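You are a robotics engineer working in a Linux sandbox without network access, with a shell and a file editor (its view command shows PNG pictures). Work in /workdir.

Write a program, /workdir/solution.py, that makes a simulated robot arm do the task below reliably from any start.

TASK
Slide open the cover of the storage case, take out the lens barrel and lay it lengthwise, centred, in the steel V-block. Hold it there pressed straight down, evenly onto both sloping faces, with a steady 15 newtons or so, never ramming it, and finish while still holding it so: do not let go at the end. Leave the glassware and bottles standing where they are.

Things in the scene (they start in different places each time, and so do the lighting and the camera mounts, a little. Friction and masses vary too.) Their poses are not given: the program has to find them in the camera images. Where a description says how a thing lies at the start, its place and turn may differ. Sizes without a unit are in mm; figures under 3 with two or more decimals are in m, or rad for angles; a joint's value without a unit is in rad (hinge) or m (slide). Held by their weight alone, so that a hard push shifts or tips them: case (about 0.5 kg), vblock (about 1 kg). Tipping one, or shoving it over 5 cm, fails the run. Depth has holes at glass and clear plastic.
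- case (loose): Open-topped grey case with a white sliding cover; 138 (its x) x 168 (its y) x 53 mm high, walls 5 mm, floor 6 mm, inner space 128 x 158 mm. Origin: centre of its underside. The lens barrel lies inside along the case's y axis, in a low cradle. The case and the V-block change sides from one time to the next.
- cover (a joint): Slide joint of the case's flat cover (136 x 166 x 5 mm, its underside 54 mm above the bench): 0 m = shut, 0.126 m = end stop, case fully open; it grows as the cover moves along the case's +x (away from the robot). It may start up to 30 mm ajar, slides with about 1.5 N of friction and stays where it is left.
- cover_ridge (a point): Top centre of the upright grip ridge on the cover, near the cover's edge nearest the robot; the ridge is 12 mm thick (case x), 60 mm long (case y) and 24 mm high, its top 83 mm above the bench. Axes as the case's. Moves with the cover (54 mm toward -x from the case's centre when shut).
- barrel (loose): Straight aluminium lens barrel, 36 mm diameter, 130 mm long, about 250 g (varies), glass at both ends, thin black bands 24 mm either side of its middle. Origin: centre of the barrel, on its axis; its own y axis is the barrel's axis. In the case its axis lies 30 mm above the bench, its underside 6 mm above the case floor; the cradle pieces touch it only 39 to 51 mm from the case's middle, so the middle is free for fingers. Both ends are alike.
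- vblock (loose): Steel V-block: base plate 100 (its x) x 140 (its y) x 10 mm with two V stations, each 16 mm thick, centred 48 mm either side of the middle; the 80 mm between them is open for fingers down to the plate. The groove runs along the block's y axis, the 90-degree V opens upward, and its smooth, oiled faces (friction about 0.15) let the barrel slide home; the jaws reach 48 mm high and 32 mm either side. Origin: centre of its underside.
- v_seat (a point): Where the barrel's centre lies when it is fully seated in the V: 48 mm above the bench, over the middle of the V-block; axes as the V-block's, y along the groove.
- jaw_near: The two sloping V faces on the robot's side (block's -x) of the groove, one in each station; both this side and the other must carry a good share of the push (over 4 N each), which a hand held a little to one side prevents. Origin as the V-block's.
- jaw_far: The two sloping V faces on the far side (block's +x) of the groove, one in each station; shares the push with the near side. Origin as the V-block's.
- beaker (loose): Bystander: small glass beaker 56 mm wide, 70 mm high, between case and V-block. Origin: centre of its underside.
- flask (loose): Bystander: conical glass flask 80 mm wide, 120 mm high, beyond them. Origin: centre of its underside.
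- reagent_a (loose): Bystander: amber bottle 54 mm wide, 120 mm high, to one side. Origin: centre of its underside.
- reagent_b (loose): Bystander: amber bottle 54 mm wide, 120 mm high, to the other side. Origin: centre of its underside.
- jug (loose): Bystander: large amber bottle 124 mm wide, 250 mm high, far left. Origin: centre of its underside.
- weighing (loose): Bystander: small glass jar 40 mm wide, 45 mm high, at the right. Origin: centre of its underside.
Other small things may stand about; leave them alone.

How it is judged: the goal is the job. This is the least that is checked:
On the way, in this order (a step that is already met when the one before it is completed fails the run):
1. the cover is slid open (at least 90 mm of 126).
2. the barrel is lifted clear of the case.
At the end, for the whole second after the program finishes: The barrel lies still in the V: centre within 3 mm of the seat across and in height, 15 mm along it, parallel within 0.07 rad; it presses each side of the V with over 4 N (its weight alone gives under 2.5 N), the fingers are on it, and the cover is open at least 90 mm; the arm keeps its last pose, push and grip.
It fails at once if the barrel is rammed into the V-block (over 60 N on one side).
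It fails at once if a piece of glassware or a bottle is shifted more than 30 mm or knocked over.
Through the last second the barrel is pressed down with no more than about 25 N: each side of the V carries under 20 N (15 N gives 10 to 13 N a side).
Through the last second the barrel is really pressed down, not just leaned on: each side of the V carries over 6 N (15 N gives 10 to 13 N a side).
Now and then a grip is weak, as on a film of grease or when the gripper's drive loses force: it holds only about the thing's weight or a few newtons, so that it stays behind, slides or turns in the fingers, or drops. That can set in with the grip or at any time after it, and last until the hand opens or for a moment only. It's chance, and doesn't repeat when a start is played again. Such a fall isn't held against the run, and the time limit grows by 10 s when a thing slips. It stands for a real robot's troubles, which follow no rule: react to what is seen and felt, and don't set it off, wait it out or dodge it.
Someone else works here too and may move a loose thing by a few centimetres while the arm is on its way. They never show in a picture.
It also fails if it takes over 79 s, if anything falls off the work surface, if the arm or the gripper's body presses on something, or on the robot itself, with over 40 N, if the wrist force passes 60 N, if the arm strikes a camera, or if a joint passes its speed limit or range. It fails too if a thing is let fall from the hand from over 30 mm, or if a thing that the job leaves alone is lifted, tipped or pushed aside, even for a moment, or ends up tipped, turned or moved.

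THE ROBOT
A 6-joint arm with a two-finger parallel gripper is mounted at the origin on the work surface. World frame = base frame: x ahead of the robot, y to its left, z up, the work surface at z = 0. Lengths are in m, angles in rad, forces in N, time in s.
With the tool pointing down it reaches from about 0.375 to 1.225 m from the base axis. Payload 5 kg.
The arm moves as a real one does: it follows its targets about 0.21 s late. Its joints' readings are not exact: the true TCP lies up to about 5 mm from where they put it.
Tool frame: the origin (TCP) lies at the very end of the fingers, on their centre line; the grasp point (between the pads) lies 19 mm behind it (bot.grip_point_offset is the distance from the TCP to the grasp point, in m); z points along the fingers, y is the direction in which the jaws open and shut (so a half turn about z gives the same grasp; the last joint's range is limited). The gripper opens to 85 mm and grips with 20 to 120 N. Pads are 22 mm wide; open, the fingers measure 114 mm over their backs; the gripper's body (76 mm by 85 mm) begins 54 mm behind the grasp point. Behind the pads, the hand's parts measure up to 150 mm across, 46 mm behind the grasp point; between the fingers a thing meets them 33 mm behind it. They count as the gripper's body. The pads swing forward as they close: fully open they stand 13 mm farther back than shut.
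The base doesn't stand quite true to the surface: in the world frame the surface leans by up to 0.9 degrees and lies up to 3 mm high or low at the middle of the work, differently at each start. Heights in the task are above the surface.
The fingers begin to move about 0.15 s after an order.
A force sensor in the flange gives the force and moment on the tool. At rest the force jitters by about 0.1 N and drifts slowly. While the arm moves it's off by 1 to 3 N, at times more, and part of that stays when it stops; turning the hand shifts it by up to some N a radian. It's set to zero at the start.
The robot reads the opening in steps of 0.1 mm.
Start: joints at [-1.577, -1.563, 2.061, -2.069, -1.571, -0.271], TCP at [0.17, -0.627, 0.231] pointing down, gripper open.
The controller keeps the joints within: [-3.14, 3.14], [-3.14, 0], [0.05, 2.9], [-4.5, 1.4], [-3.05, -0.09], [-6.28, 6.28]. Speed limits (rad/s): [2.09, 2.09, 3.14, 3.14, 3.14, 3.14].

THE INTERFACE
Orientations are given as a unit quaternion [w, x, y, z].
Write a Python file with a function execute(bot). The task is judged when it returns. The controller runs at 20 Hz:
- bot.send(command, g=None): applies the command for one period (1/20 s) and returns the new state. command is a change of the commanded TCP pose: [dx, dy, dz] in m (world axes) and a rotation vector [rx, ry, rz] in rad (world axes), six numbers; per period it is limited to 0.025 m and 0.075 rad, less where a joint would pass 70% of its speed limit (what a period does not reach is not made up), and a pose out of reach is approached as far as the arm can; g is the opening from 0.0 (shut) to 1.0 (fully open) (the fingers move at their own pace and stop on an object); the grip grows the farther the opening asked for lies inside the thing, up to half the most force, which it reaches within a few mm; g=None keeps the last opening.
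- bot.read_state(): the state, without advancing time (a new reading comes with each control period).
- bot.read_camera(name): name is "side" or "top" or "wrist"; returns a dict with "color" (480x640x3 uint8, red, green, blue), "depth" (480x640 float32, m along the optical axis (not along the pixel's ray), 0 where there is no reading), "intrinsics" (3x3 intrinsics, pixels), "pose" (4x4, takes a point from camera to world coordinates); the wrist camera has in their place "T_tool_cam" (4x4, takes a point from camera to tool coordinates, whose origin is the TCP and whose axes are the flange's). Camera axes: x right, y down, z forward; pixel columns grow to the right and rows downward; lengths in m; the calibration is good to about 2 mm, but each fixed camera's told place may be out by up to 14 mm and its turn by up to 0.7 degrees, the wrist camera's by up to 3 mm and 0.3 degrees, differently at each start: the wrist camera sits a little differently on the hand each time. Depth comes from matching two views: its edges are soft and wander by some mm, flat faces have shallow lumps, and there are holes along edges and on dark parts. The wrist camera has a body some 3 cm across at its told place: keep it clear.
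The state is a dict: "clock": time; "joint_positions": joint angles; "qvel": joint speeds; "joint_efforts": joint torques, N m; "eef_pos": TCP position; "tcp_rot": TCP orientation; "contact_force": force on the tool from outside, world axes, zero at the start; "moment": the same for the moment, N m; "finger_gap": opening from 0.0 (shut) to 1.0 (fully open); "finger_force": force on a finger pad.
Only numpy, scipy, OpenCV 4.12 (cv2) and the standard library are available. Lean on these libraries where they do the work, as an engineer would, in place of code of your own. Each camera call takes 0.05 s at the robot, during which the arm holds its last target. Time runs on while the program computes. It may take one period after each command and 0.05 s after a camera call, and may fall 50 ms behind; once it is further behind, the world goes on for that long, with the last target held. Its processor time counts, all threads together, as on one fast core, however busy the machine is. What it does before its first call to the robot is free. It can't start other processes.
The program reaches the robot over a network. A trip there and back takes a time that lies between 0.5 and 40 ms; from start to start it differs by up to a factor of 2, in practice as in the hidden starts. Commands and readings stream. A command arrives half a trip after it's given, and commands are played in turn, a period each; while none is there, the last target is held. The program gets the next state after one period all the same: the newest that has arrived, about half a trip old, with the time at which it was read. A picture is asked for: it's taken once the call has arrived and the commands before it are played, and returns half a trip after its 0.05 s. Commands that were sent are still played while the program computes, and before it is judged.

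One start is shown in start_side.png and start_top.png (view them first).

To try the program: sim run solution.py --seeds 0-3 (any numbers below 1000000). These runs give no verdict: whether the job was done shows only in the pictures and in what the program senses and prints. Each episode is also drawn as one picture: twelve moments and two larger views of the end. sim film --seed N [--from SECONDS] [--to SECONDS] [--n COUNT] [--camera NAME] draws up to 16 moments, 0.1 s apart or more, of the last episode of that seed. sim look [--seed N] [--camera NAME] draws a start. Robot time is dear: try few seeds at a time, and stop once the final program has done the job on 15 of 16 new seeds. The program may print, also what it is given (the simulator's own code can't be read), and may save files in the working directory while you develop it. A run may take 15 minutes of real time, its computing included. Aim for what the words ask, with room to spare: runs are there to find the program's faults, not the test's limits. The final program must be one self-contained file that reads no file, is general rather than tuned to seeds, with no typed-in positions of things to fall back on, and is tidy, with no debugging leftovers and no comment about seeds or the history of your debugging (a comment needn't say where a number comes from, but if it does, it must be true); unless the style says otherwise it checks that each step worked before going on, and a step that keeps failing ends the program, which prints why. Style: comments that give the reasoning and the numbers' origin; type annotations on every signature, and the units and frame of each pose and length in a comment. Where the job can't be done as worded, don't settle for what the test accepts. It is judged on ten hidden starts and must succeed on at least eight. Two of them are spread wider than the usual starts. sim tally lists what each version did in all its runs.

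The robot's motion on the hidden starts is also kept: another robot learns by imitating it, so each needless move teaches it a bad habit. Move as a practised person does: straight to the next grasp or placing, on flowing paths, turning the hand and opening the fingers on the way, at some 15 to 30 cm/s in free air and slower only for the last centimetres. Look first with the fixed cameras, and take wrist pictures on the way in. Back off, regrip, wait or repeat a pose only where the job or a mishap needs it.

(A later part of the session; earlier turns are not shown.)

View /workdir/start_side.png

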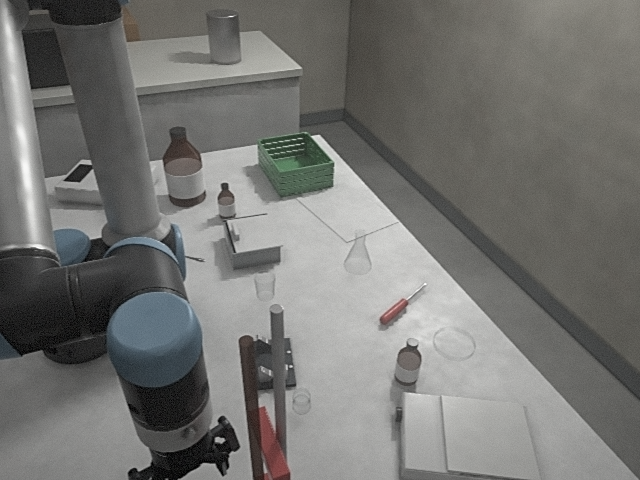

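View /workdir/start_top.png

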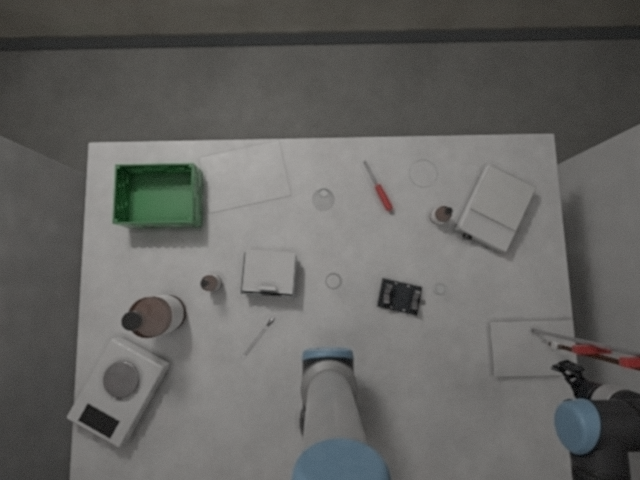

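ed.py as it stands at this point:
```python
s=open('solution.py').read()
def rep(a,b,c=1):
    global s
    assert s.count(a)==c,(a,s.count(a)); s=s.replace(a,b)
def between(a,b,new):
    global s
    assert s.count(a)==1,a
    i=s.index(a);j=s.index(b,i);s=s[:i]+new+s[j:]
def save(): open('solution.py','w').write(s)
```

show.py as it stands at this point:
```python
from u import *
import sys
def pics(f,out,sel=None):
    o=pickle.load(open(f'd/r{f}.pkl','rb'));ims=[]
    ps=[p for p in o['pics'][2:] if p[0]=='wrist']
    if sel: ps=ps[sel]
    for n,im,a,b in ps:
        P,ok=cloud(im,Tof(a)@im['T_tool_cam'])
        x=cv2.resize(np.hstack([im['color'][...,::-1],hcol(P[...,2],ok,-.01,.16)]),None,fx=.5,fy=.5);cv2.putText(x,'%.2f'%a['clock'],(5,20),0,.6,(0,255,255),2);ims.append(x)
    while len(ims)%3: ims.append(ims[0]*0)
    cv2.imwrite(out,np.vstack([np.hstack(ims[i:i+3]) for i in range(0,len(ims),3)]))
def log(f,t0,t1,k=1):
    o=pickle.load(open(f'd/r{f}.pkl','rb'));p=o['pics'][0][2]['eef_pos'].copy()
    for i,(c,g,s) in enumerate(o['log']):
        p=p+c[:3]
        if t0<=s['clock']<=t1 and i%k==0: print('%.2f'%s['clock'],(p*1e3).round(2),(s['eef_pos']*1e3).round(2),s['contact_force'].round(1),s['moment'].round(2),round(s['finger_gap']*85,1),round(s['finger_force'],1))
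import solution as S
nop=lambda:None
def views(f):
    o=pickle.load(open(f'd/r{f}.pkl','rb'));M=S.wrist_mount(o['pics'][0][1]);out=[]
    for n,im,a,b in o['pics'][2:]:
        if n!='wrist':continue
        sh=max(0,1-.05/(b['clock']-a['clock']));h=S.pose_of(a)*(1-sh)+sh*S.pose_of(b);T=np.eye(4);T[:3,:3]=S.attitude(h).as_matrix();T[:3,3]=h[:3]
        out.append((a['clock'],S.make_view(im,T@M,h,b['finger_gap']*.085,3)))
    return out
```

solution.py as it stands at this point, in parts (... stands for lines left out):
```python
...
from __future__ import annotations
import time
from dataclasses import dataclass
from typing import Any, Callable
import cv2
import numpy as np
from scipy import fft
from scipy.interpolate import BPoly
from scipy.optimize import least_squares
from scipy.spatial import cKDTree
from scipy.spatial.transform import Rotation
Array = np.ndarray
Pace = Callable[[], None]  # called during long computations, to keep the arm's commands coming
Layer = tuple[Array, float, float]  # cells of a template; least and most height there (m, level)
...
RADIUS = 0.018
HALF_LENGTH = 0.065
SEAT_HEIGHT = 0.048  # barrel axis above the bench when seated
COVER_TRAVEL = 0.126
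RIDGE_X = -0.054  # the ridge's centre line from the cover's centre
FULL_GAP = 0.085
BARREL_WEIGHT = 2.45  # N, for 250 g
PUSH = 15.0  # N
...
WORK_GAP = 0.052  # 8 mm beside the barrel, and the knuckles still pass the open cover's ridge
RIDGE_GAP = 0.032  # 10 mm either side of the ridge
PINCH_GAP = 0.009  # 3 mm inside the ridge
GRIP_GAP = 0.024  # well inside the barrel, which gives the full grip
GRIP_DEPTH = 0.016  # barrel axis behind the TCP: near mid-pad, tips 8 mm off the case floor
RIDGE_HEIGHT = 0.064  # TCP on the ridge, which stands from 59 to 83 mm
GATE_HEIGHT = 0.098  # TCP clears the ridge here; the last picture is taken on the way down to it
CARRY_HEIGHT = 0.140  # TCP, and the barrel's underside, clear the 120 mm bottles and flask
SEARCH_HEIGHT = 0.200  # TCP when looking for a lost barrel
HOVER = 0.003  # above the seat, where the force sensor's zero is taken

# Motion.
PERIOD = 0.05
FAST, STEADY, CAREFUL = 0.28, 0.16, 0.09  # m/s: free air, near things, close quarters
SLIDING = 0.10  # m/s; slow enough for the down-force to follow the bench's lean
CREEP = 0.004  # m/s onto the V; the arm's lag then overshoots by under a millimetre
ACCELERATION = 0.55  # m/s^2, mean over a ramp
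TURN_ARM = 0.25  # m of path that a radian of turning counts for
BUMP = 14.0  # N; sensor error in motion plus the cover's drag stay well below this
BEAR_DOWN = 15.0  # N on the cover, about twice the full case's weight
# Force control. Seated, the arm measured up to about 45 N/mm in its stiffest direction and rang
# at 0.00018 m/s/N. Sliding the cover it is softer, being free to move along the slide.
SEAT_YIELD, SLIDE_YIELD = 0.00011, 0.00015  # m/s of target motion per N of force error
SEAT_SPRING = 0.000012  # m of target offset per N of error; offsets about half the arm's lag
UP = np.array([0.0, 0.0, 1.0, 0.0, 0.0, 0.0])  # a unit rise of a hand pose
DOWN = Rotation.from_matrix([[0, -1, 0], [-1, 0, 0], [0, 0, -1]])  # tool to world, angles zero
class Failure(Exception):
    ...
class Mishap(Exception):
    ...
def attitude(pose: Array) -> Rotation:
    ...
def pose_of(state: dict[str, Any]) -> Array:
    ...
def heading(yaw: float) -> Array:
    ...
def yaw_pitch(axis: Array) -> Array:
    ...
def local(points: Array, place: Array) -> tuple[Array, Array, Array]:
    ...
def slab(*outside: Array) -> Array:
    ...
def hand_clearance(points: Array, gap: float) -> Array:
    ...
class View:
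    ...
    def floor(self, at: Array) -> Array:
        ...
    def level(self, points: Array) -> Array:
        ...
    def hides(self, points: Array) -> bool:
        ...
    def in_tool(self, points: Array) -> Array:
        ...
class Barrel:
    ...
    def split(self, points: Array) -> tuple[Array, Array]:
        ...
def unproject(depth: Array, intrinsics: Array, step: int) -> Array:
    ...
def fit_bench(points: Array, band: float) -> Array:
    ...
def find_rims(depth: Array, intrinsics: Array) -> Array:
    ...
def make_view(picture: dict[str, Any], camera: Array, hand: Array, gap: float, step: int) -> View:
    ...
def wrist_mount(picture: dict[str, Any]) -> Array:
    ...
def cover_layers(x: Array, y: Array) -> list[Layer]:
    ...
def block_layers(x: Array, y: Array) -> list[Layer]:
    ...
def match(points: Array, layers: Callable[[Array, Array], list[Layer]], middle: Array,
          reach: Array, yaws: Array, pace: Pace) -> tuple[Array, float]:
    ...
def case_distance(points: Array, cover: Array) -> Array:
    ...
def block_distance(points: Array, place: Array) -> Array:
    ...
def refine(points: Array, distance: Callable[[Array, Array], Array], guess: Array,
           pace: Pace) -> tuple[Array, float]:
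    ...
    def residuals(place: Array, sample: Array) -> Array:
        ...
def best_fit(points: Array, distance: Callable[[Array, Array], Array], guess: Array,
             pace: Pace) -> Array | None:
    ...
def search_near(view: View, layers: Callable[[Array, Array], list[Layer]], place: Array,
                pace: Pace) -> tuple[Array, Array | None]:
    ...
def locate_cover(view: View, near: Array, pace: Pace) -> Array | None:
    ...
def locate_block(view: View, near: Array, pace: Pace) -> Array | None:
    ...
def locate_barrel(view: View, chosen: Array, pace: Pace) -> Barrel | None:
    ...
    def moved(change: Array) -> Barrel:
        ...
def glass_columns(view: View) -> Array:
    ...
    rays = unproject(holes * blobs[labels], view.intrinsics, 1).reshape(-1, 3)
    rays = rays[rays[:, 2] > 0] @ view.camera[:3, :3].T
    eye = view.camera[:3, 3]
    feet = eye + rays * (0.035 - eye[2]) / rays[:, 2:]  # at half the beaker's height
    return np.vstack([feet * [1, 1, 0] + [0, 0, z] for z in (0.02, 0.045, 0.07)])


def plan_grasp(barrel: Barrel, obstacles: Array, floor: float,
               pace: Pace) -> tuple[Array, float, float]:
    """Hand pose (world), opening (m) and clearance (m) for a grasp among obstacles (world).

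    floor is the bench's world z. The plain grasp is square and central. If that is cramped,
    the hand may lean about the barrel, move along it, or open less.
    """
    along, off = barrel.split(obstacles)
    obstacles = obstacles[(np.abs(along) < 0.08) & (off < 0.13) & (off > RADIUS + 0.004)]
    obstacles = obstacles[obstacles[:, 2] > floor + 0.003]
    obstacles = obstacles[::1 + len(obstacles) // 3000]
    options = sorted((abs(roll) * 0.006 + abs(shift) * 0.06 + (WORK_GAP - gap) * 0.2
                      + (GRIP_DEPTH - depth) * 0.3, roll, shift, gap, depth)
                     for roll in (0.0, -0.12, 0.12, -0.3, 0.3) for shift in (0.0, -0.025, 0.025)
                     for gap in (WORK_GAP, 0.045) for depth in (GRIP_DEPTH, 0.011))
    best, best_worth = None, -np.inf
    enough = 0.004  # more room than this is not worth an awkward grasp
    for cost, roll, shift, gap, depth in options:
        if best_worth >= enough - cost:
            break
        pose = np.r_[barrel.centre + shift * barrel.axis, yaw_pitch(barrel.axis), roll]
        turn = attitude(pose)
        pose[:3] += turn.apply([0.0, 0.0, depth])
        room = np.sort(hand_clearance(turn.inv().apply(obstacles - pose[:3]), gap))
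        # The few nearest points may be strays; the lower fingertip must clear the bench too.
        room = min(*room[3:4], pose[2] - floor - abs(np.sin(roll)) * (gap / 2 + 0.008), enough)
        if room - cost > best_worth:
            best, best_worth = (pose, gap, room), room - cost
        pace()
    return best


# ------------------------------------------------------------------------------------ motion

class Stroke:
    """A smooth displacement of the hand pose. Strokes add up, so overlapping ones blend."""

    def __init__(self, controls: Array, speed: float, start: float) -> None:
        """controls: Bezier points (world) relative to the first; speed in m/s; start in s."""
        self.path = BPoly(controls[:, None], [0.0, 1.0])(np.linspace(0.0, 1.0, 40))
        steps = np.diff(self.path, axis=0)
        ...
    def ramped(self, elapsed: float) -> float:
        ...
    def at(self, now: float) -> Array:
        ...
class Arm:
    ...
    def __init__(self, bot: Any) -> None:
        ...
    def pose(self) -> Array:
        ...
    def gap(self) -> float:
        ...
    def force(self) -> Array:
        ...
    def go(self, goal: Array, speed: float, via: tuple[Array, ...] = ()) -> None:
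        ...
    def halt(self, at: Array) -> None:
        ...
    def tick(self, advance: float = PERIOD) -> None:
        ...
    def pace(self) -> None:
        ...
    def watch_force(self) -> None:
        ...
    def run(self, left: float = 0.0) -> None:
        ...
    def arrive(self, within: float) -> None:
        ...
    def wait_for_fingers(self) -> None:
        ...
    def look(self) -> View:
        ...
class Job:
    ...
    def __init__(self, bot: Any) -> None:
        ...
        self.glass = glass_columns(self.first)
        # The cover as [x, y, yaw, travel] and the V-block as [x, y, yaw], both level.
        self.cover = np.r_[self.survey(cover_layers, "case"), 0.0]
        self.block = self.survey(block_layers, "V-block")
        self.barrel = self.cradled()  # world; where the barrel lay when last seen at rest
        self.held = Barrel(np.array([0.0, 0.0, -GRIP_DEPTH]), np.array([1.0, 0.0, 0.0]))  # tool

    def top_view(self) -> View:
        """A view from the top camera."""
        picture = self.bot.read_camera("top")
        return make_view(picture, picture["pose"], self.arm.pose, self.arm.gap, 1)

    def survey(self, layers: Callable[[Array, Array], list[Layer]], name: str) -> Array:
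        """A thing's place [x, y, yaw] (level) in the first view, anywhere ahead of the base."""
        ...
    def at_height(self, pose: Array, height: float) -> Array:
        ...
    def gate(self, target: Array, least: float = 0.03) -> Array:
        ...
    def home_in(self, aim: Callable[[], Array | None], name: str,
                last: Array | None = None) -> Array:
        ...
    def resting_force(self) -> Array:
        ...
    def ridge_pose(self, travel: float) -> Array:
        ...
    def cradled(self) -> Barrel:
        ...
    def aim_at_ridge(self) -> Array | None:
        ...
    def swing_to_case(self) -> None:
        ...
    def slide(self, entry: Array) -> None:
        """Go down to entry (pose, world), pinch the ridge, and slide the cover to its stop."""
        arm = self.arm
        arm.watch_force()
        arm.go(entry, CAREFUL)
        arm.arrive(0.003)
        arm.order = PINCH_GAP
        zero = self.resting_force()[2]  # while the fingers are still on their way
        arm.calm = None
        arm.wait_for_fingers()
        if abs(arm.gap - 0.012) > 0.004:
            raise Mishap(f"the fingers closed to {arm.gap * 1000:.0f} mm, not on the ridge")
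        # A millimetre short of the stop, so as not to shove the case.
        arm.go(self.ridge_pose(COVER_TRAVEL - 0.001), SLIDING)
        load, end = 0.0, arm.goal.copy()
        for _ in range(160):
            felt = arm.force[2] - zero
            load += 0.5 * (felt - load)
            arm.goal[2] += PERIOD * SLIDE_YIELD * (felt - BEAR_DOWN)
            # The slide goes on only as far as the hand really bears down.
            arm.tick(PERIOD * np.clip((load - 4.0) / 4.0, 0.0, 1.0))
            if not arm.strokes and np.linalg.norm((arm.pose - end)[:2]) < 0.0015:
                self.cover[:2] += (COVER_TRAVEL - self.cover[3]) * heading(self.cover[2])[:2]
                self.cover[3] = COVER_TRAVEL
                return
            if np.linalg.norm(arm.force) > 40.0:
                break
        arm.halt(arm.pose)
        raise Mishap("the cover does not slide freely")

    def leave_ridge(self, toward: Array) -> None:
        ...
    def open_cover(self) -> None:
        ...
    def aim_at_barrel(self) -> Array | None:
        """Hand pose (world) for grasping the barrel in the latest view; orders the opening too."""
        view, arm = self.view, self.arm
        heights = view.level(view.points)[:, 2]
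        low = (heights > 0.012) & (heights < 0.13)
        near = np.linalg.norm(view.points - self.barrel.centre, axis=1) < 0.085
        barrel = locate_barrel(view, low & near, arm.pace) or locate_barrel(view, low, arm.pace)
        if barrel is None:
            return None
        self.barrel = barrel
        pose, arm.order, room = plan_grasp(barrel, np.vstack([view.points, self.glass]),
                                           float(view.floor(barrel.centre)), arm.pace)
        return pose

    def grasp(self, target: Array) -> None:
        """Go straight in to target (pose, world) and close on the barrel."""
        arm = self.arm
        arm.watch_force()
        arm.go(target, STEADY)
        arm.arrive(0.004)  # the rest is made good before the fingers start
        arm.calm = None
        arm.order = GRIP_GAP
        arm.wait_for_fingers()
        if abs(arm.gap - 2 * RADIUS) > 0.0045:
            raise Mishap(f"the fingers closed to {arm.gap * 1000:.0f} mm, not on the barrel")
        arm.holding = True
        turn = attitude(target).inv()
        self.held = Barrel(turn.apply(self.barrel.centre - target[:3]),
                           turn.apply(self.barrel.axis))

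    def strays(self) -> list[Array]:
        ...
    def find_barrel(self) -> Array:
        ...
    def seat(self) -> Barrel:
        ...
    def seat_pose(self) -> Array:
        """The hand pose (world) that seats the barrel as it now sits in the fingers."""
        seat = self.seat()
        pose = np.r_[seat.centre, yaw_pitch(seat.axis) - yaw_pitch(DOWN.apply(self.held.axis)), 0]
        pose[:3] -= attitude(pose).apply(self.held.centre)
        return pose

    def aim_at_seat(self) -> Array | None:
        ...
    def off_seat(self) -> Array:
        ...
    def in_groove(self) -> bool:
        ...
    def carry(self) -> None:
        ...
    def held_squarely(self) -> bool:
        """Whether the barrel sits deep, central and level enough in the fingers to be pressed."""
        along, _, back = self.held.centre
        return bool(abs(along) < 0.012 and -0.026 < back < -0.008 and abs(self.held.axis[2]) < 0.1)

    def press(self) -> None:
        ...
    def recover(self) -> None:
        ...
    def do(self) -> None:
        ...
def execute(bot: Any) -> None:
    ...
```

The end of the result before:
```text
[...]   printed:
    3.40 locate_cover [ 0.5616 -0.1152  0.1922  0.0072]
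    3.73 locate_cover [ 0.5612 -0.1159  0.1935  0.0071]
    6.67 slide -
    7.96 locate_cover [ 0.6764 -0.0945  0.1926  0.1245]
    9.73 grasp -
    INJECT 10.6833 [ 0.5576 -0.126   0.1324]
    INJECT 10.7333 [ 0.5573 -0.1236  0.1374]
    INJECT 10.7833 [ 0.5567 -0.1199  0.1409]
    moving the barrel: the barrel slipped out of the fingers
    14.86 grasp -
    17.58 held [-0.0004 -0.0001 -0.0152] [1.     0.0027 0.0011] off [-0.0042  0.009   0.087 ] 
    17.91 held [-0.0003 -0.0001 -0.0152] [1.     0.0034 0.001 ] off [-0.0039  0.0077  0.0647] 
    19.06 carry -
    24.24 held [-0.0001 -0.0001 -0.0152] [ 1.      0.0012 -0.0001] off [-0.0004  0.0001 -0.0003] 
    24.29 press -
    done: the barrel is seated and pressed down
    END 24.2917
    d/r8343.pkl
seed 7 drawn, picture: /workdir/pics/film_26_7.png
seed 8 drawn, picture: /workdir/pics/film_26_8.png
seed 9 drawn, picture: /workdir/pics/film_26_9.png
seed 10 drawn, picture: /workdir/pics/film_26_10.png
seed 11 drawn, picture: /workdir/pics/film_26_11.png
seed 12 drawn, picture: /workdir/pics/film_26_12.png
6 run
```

```bash
cd /workdir; sim film --seed 8 --from 11.6 --to 17.3 --n 12 --camera wrist; sim film --seed 9 --from 11.0 --to 16.5 --n 12 --camera wrist;sim film --seed 11 --from 11.7 --to 16.0 --n 12 --camera wrist; ls -t pics | head; sim tally | tail -2
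```

View /workdir/pics/film_26_8.png

```text
picture: /workdir/pics/part_1_8.png
picture: /workdir/pics/part_2_9.png
picture: /workdir/pics/part_3_11.png
part_3_11.png
part_2_9.png
part_1_8.png
film_26_12.png
film_26_11.png
film_26_10.png
film_26_9.png
film_26_8.png
film_26_7.png
film_20_6.png
version 7, dev.py: 6 runs, on seeds 7-12; peak wrist force 66 N, highest fall 89 mm, largest shift of a thing to be left alone 0 mm
The program as it stands hasn't run.
```

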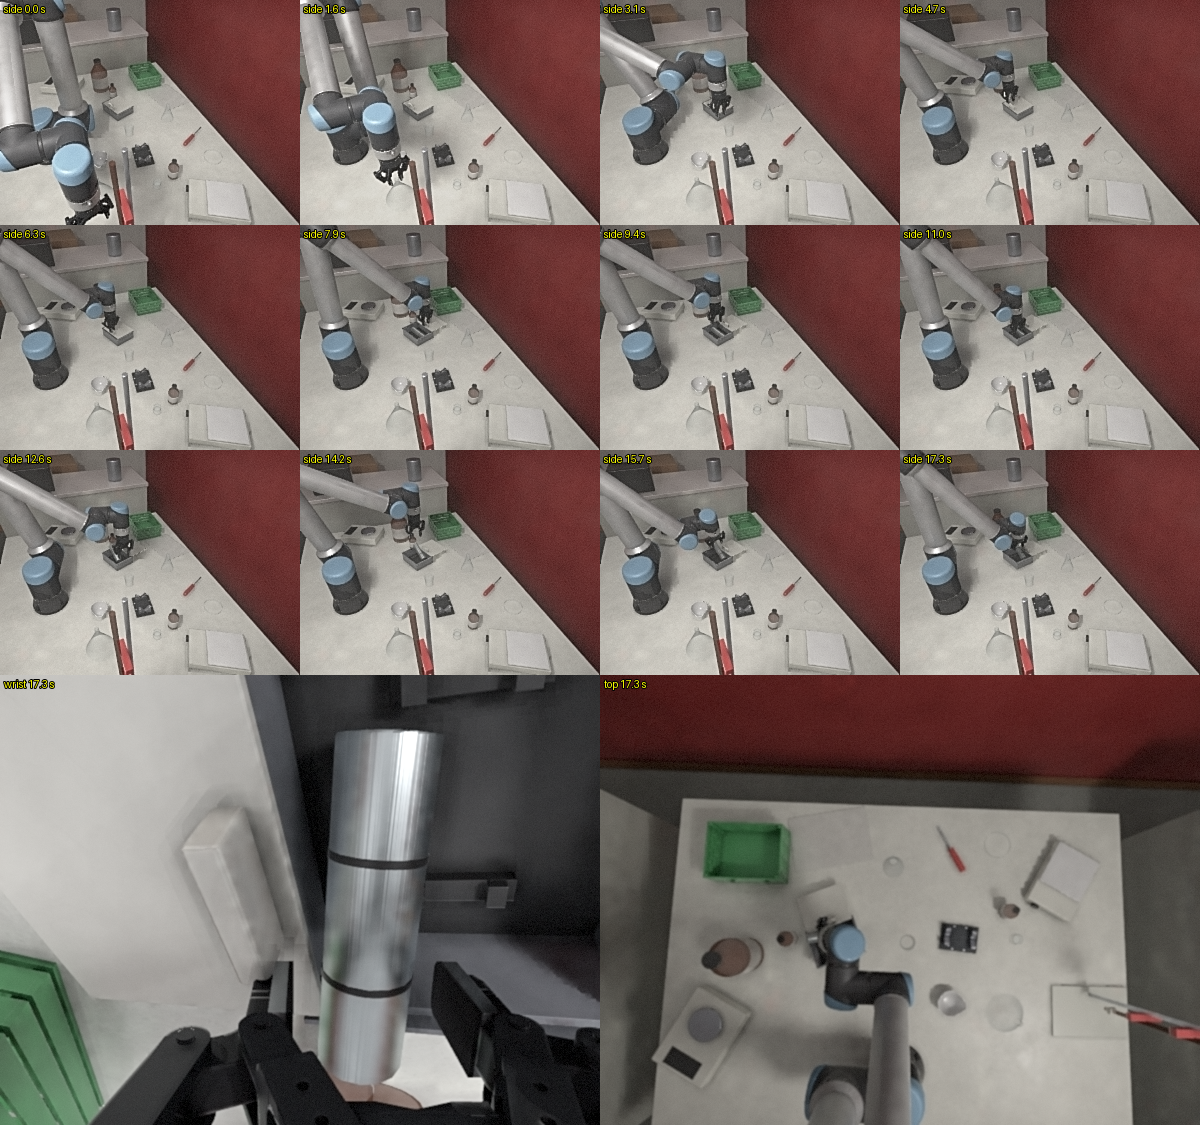

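View /workdir/pics/part_1_8.png

View /workdir/pics/part_2_9.png

View /workdir/pics/part_3_11.png

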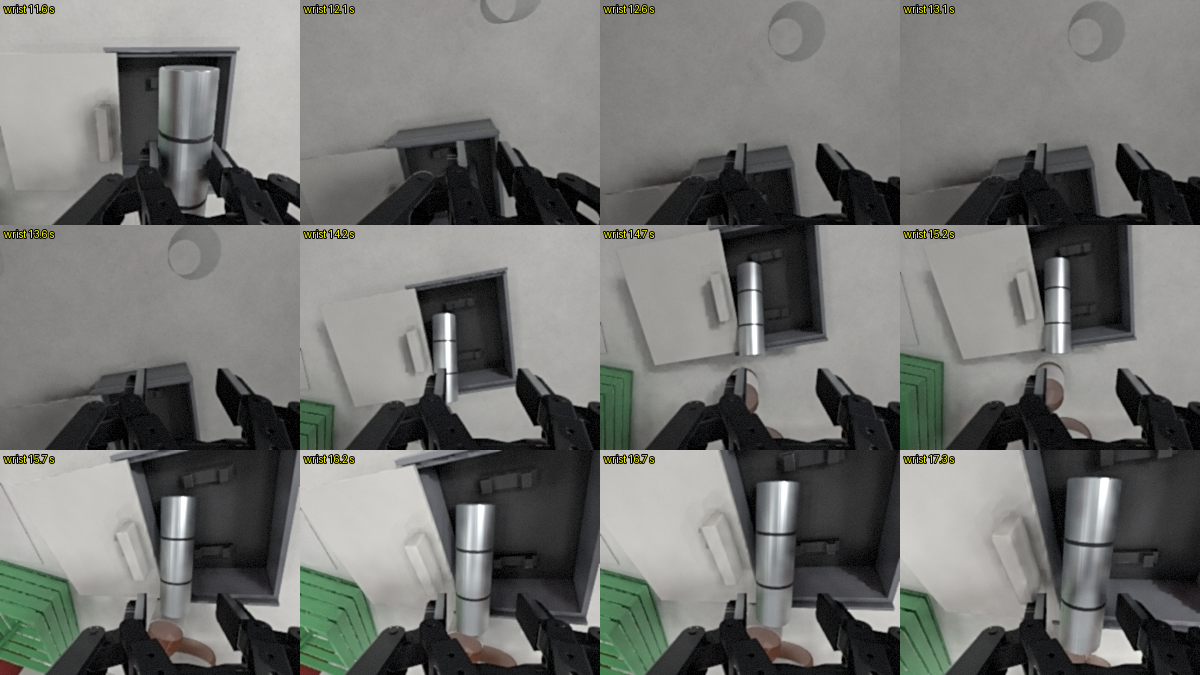

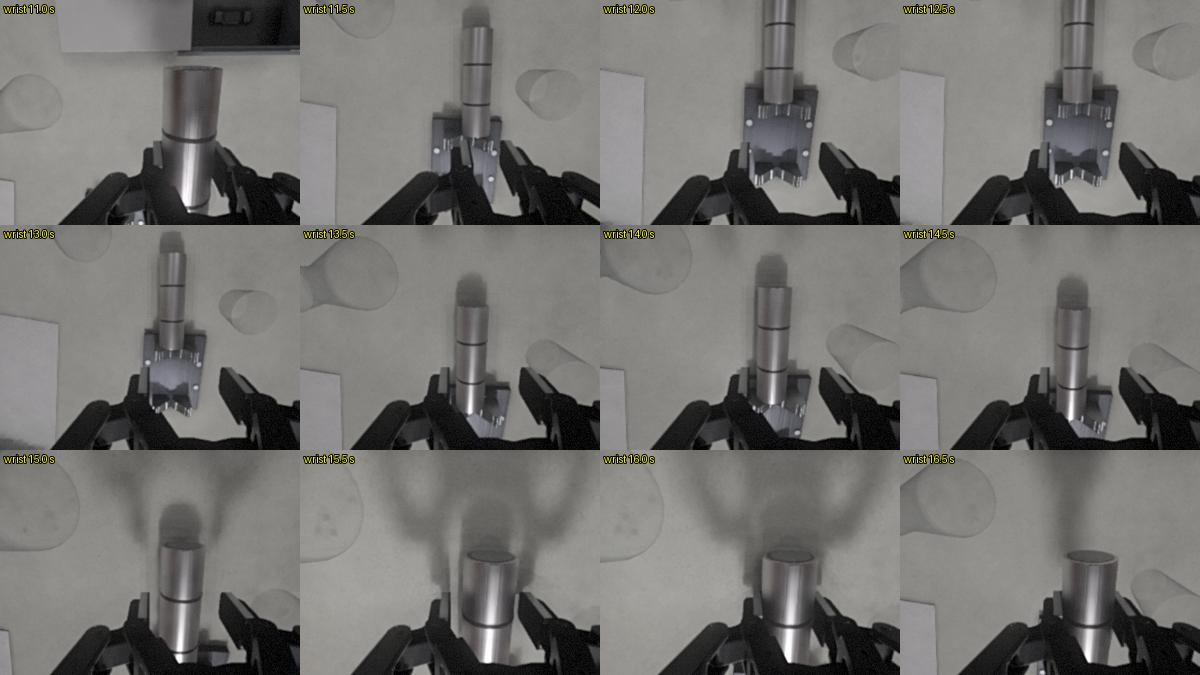

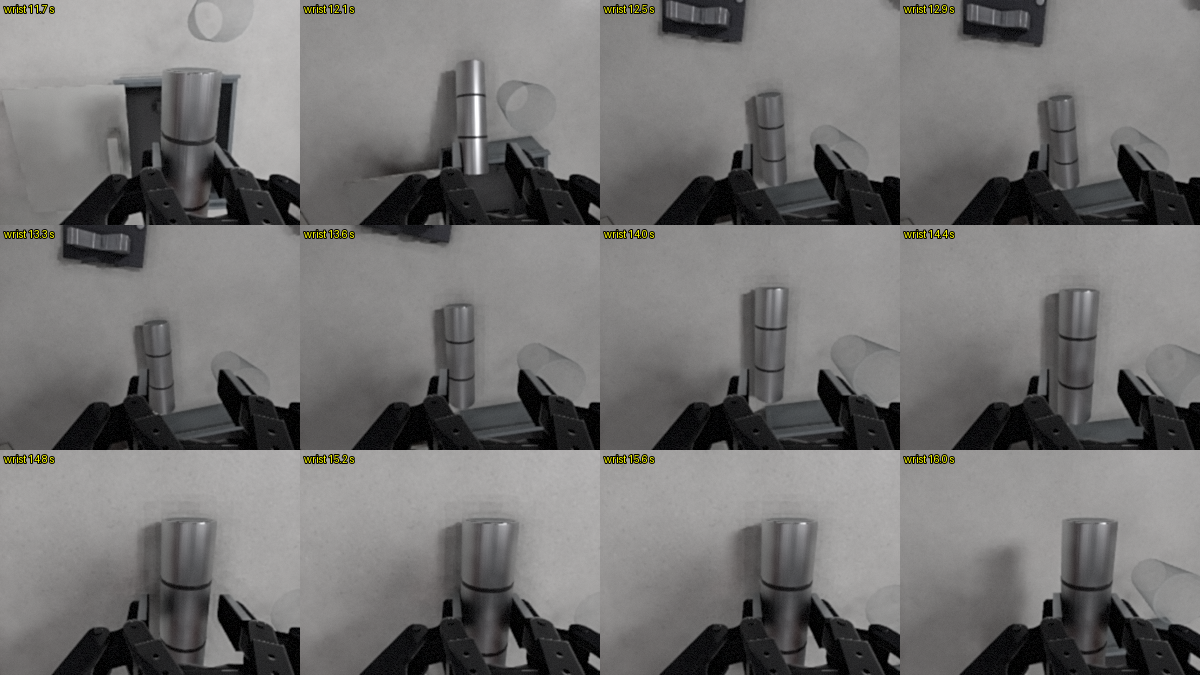

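```bash
cd /workdir; python3 - <<'E'
from ed import *
between("def plan_grasp","# ------------------------------------------------------------------------------------ motion",'''def plan_grasp(barrel: Barrel, obstacles: Array, floor: float,
               pace: Pace) -> tuple[Array, float, float]:
    """Hand pose (world), opening (m) and room around the hand (m) for grasping the barrel.

    obstacles are points (world) and floor is the bench's world z. The plain grasp is square and
    central. If that is cramped, as after a fall, the hand may lean about the barrel, move along
    it, open less or reach less deep.
    """
    along, off = barrel.split(obstacles)
    own = (off < RADIUS + 0.004) & (np.abs(along) < HALF_LENGTH + 0.01)
    obstacles = obstacles[~own & (np.hypot(along, off) < 0.14) & (obstacles[:, 2] > floor + 0.003)]
    obstacles = obstacles[::1 + len(obstacles) // 5000]
    # Each departure from the plain grasp is priced in metres of room, at about a millimetre.
    options = sorted((abs(roll) * 0.005 + abs(shift) * 0.06 + (WORK_GAP - gap) * 0.2
                      + (GRIP_DEPTH - depth) * 0.3, roll, shift, gap, depth)
                     for roll in (0.0, -0.12, 0.12, -0.3, 0.3, -0.5, 0.5)
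                     for shift in (0.0, -0.025, 0.025)
                     for gap in (WORK_GAP, 0.045) for depth in (GRIP_DEPTH, 0.011))
    best, best_worth = None, -np.inf
    for cost, roll, shift, gap, depth in options:
        if best_worth >= AMPLE_ROOM - cost:
            break
        pose = np.r_[barrel.centre + shift * barrel.axis, yaw_pitch(barrel.axis), roll]
        turn = attitude(pose)
        pose[:3] += turn.apply([0.0, 0.0, depth])
        distances = np.sort(hand_clearance(turn.inv().apply(obstacles - pose[:3]), gap))
        # The lowest corner of a fingertip; the pads stand 3 mm back at these openings.
        tip = pose[2] + 0.003 - np.abs(turn.as_matrix()[2, :2]) @ [0.011, gap / 2 + 0.008]
        room = min(*distances[2:3], tip - floor - 0.002, AMPLE_ROOM)  # two points may be strays
        if room - cost > best_worth:
            best, best_worth = (pose, gap, float(room)), room - cost
        pace()
    return best


''')
rep("HOVER = 0.003","AMPLE_ROOM = 0.004  # around the hand at a grasp; the wrist camera places things to about 2 mm\nHOVER = 0.003")
rep('''        pose, arm.order, room = plan_grasp(barrel, np.vstack([view.points, self.glass]),
                                           float(view.floor(barrel.centre)), arm.pace)''','''        # The earlier view fills in what the fingers hide in this one.
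        earlier = self.surroundings if moved < 0.01 else np.empty((0, 3))
        self.surroundings = np.vstack([view.points, view.rims])
        pose, arm.order, self.room = plan_grasp(
            barrel, np.vstack([self.surroundings, earlier, self.glass]),
            float(view.floor(barrel.centre)), arm.pace)''')
rep("        self.barrel = barrel\n","        moved = np.linalg.norm(barrel.centre - self.barrel.centre)\n        self.barrel = barrel\n")
rep('''        arm.watch_force()
        arm.go(target, STEADY)
''','''        if self.room < -0.001:
            raise Failure("the barrel lies where the fingers have no room beside it")
        arm.watch_force()
        # With little room, go in slowly enough to stop at a touch.
        arm.go(target, STEADY if self.room > AMPLE_ROOM / 2 else FEELING)
''')
rep("CREEP = 0.004","FEELING = 0.02  # m/s; the arm runs on for about 2 mm after a bump is felt\nCREEP = 0.004")
rep('''
    def top_view''','''        self.surroundings = np.empty((0, 3))  # points (world) of the last view of the barrel
        self.room = 0.0  # m, around the hand at the planned grasp

    def top_view''')
rep('''        arm.holding = True
''','''        arm.holding = True
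        self.surroundings = np.empty((0, 3))
''')
rep('''        pose[:3] -= attitude(pose).apply(self.held.centre)
''','''        # A barrel held off its middle is set down off centre, to keep the fingers between the
        # stations, and is then gripped afresh.
        along = np.clip(self.held.centre[0], -OFF_MIDDLE, OFF_MIDDLE)
        pose[:3] -= attitude(pose).apply(
            self.held.centre + (along - self.held.centre[0]) * self.held.axis / self.held.axis[0])
''')
rep("abs(along) < 0.012 and","abs(along) < OFF_MIDDLE and")
rep("HOVER = 0.003","OFF_MIDDLE = 0.012  # the most that a grip may lie from the barrel's middle when pressing\nHOVER = 0.003")
save()
E
python3 - <<'E'
from show import *
o=pickle.load(open('d/p0.pkl','rb'));s=o['s'];h=S.pose_of(s)
pts=[]
for c in ('top','side','wrist'):
    v=S.make_view(o[c],Tof(s)@o[c]['T_tool_cam'] if c=='wrist' else o[c]['pose'],h,.085,1);P=v.points
    pts.append(P[(P[:,0]>.245)&(P[:,0]<.33)&(P[:,1]<-.635)&(P[:,2]>.15)])
P=np.vstack(pts);print(len(P),P.min(0),P.max(0))
for e in ([.4,-.35,.16,-.7],[.4,-.35,.16,.7],[.65,-.35,.16,.7],[.36,0,.16,0],[.36,.35,.16,-.7],[.65,.35,.16,.7]):
    end=np.r_[e,0,0];start=h
    inward = start - np.r_[0.2 * start[:2] / np.linalg.norm(start[:2]), np.zeros(4)]
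    b=np.arctan2([start[1], end[1]], [start[0], end[0]]);short=.36*(b[1]-b[0]);wide=np.linalg.norm(end[:2])/np.cos(short)*S.heading(b[1]-short)
    st=S.Stroke(np.array([start,inward,np.r_[wide[:2],start[2]+.03,end[3:]],end])-start,.28,0);Q=st.path+start
    dc=[np.linalg.norm(P-(q[:3]+S.attitude(q).apply([.074,-.0255,-.143])),axis=1).min() for q in Q]
    dh=[S.hand_clearance(S.attitude(q).inv().apply(P-q[:3]),.085).min() for q in Q]
    f=np.linalg.norm(Q[:,:2]-[.2,-.38],axis=1)
    print(e,'cam',np.round([dc[0],min(dc)],3),'hand',np.round([dh[0],min(dh)],3),'rmin',np.linalg.norm(Q[:,:2],axis=1).min().round(3),'funnel',f.min().round(3),Q[f.argmin(),2].round(3))
E
sed 's/VERB=0/VERB=1/' tail.py > tv.py; cat solution.py tv.py drop.py > dev.py; sim run dev.py --seeds 8 | grep -v -e zero -e '^    F ' -e locate_block
```

```text
23730 [ 0.2496 -0.737   0.1508] [ 0.2844 -0.6537  0.6168]
[0.4, -0.35, 0.16, -0.7] cam [0.054 0.054] hand [0.011 0.011] rmin 0.507 funnel 0.078 0.233
[0.4, -0.35, 0.16, 0.7] cam [0.054 0.054] hand [0.011 0.011] rmin 0.507 funnel 0.078 0.233
[0.65, -0.35, 0.16, 0.7] cam [0.054 0.054] hand [0.011 0.011] rmin 0.568 funnel 0.141 0.235
[0.36, 0, 0.16, 0] cam [0.054 0.054] hand [0.011 0.011] rmin 0.355 funnel 0.012 0.235
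[0.36, 0.35, 0.16, -0.7] cam [0.054 0.054] hand [0.011 0.011] rmin 0.414 funnel 0.05 0.235
[0.65, 0.35, 0.16, 0.7] cam [0.054 0.054] hand [0.011 0.011] rmin 0.517 funnel 0.101 0.235
seed 8: ran (33.89 s, 0.58 s of it while the program computed)
  peaks (forces smoothed over 0.04 s; joint_speed as a share of its limit): {'wrist_N': 19.23, 'joint_speed': 0.5}; upsets: ['vblock was moved 16 mm at 22.1 s']
  printed:
    4.42 locate_cover [0.4598 0.2282 0.3887 0.0056]
    4.69 locate_cover [0.4598 0.2285 0.3855 0.0058]
    7.59 slide -
    8.86 locate_cover [0.5698 0.2753 0.3838 0.1247]
    8.91 locate_barrel (array([0.4558, 0.2241, 0.0333]), array([ 0.3752, -0.9269, -0.0006]))
    8.91 plan_grasp (array([0.4558, 0.2241, 0.0173, 0.3846, 0.0006, 0.    ]), 0.052, 0.004)
    9.12 locate_barrel (array([0.4561, 0.224 , 0.0334]), array([ 0.3736, -0.9276, -0.0004]))
    9.18 plan_grasp (array([0.4561, 0.224 , 0.0174, 0.3829, 0.0004, 0.    ]), 0.052, 0.004)
    10.57 grasp -
    INJECT 11.575 [0.4568 0.2193 0.1353]
    INJECT 11.625 [0.4569 0.2153 0.1385]
    INJECT 11.675 [0.457  0.2095 0.1406]
    moving the barrel: the barrel slipped out of the fingers
    12.79 locate_barrel -
    12.84 locate_barrel -
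    12.84 strays [array([0.4443, 0.2901])]
    14.57 locate_barrel -
    14.62 locate_barrel (array([0.4752, 0.2705, 0.0525]), array([-0.2144,  0.8847,  0.414 ]))
    14.72 plan_grasp (array([ 0.474 ,  0.2977,  0.0541,  0.2377,  0.4268, -0.5   ]), 0.052, -3.625999432320219e-05)
    15.64 locate_barrel (array([0.4748, 0.2696, 0.0522]), array([ 0.2152, -0.884 , -0.415 ]))
    15.69 plan_grasp (array([ 0.4736,  0.2968,  0.0538,  0.2388,  0.4279, -0.5   ]), 0.052, 3.503907444930149e-06)
    15.91 locate_barrel (array([0.4747, 0.2684, 0.0519]), array([ 0.2169, -0.8838, -0.4146]))
    16.01 plan_grasp (array([ 0.4734,  0.2956,  0.0535,  0.2407,  0.4275, -0.5   ]), 0.052, -0.0006911903277574405)
    19.76 grasp -
    22.68 locate_barrel (array([ 0.4721, -0.2188,  0.1694]), array([-0.1577, -0.9874,  0.0092]))
    22.73 held [ 0.0278 -0.0003 -0.009 ] [ 1.     -0.0068  0.0062] off [-0.0101 -0.0309  0.095 ] 
    23.09 locate_barrel (array([ 0.4731, -0.233 ,  0.1318]), array([-0.1698, -0.9852,  0.0239]))
    23.19 held [ 0.0278 -0.0003 -0.009 ] [ 1.     -0.0068  0.0065] off [-0.0039 -0.0203  0.0659] 
    24.29 carry -
    moving the barrel: the barrel sits askew in the fingers
    25.75 locate_barrel (array([ 0.485 , -0.2202,  0.0517]), array([-0.1048, -0.9945,  0.0006]))
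    25.85 held [ 0.0277 -0.0003 -0.0089] [ 0.9999 -0.0067  0.0097] off [ 0.0001 -0.0163 -0.0004] 
    26.52 locate_barrel (array([ 0.485 , -0.2204,  0.0515]), array([ 0.1048,  0.9945, -0.0041]))
    26.52 plan_grasp (array([ 0.485 , -0.2205,  0.0355, -0.105 , -0.0041,  0.    ]), 0.052, 0.004)
    27.47 grasp -
    27.93 locate_barrel (array([ 0.4852, -0.2184,  0.0525]), array([-0.1046, -0.9945,  0.0026]))
    27.98 held [-0.0019 -0.0001 -0.0156] [ 1.     -0.0001  0.0015] off [ 0.     -0.0141  0.0022] 
    28.53 carry -
    31.30 locate_barrel (array([ 0.4871, -0.2047,  0.0513]), array([-0.1026, -0.9947,  0.0023]))
    31.40 held [-0.0019 -0.0001 -0.0156] [1.     0.0001 0.0041] off [-0.0001 -0.     -0.0003] 
    31.45 press -
    done: the barrel is seated and pressed down
    END 31.45
    d/r2188.pkl
seed 8 drawn, picture: /workdir/pics/film_27_8.png
1 run
```

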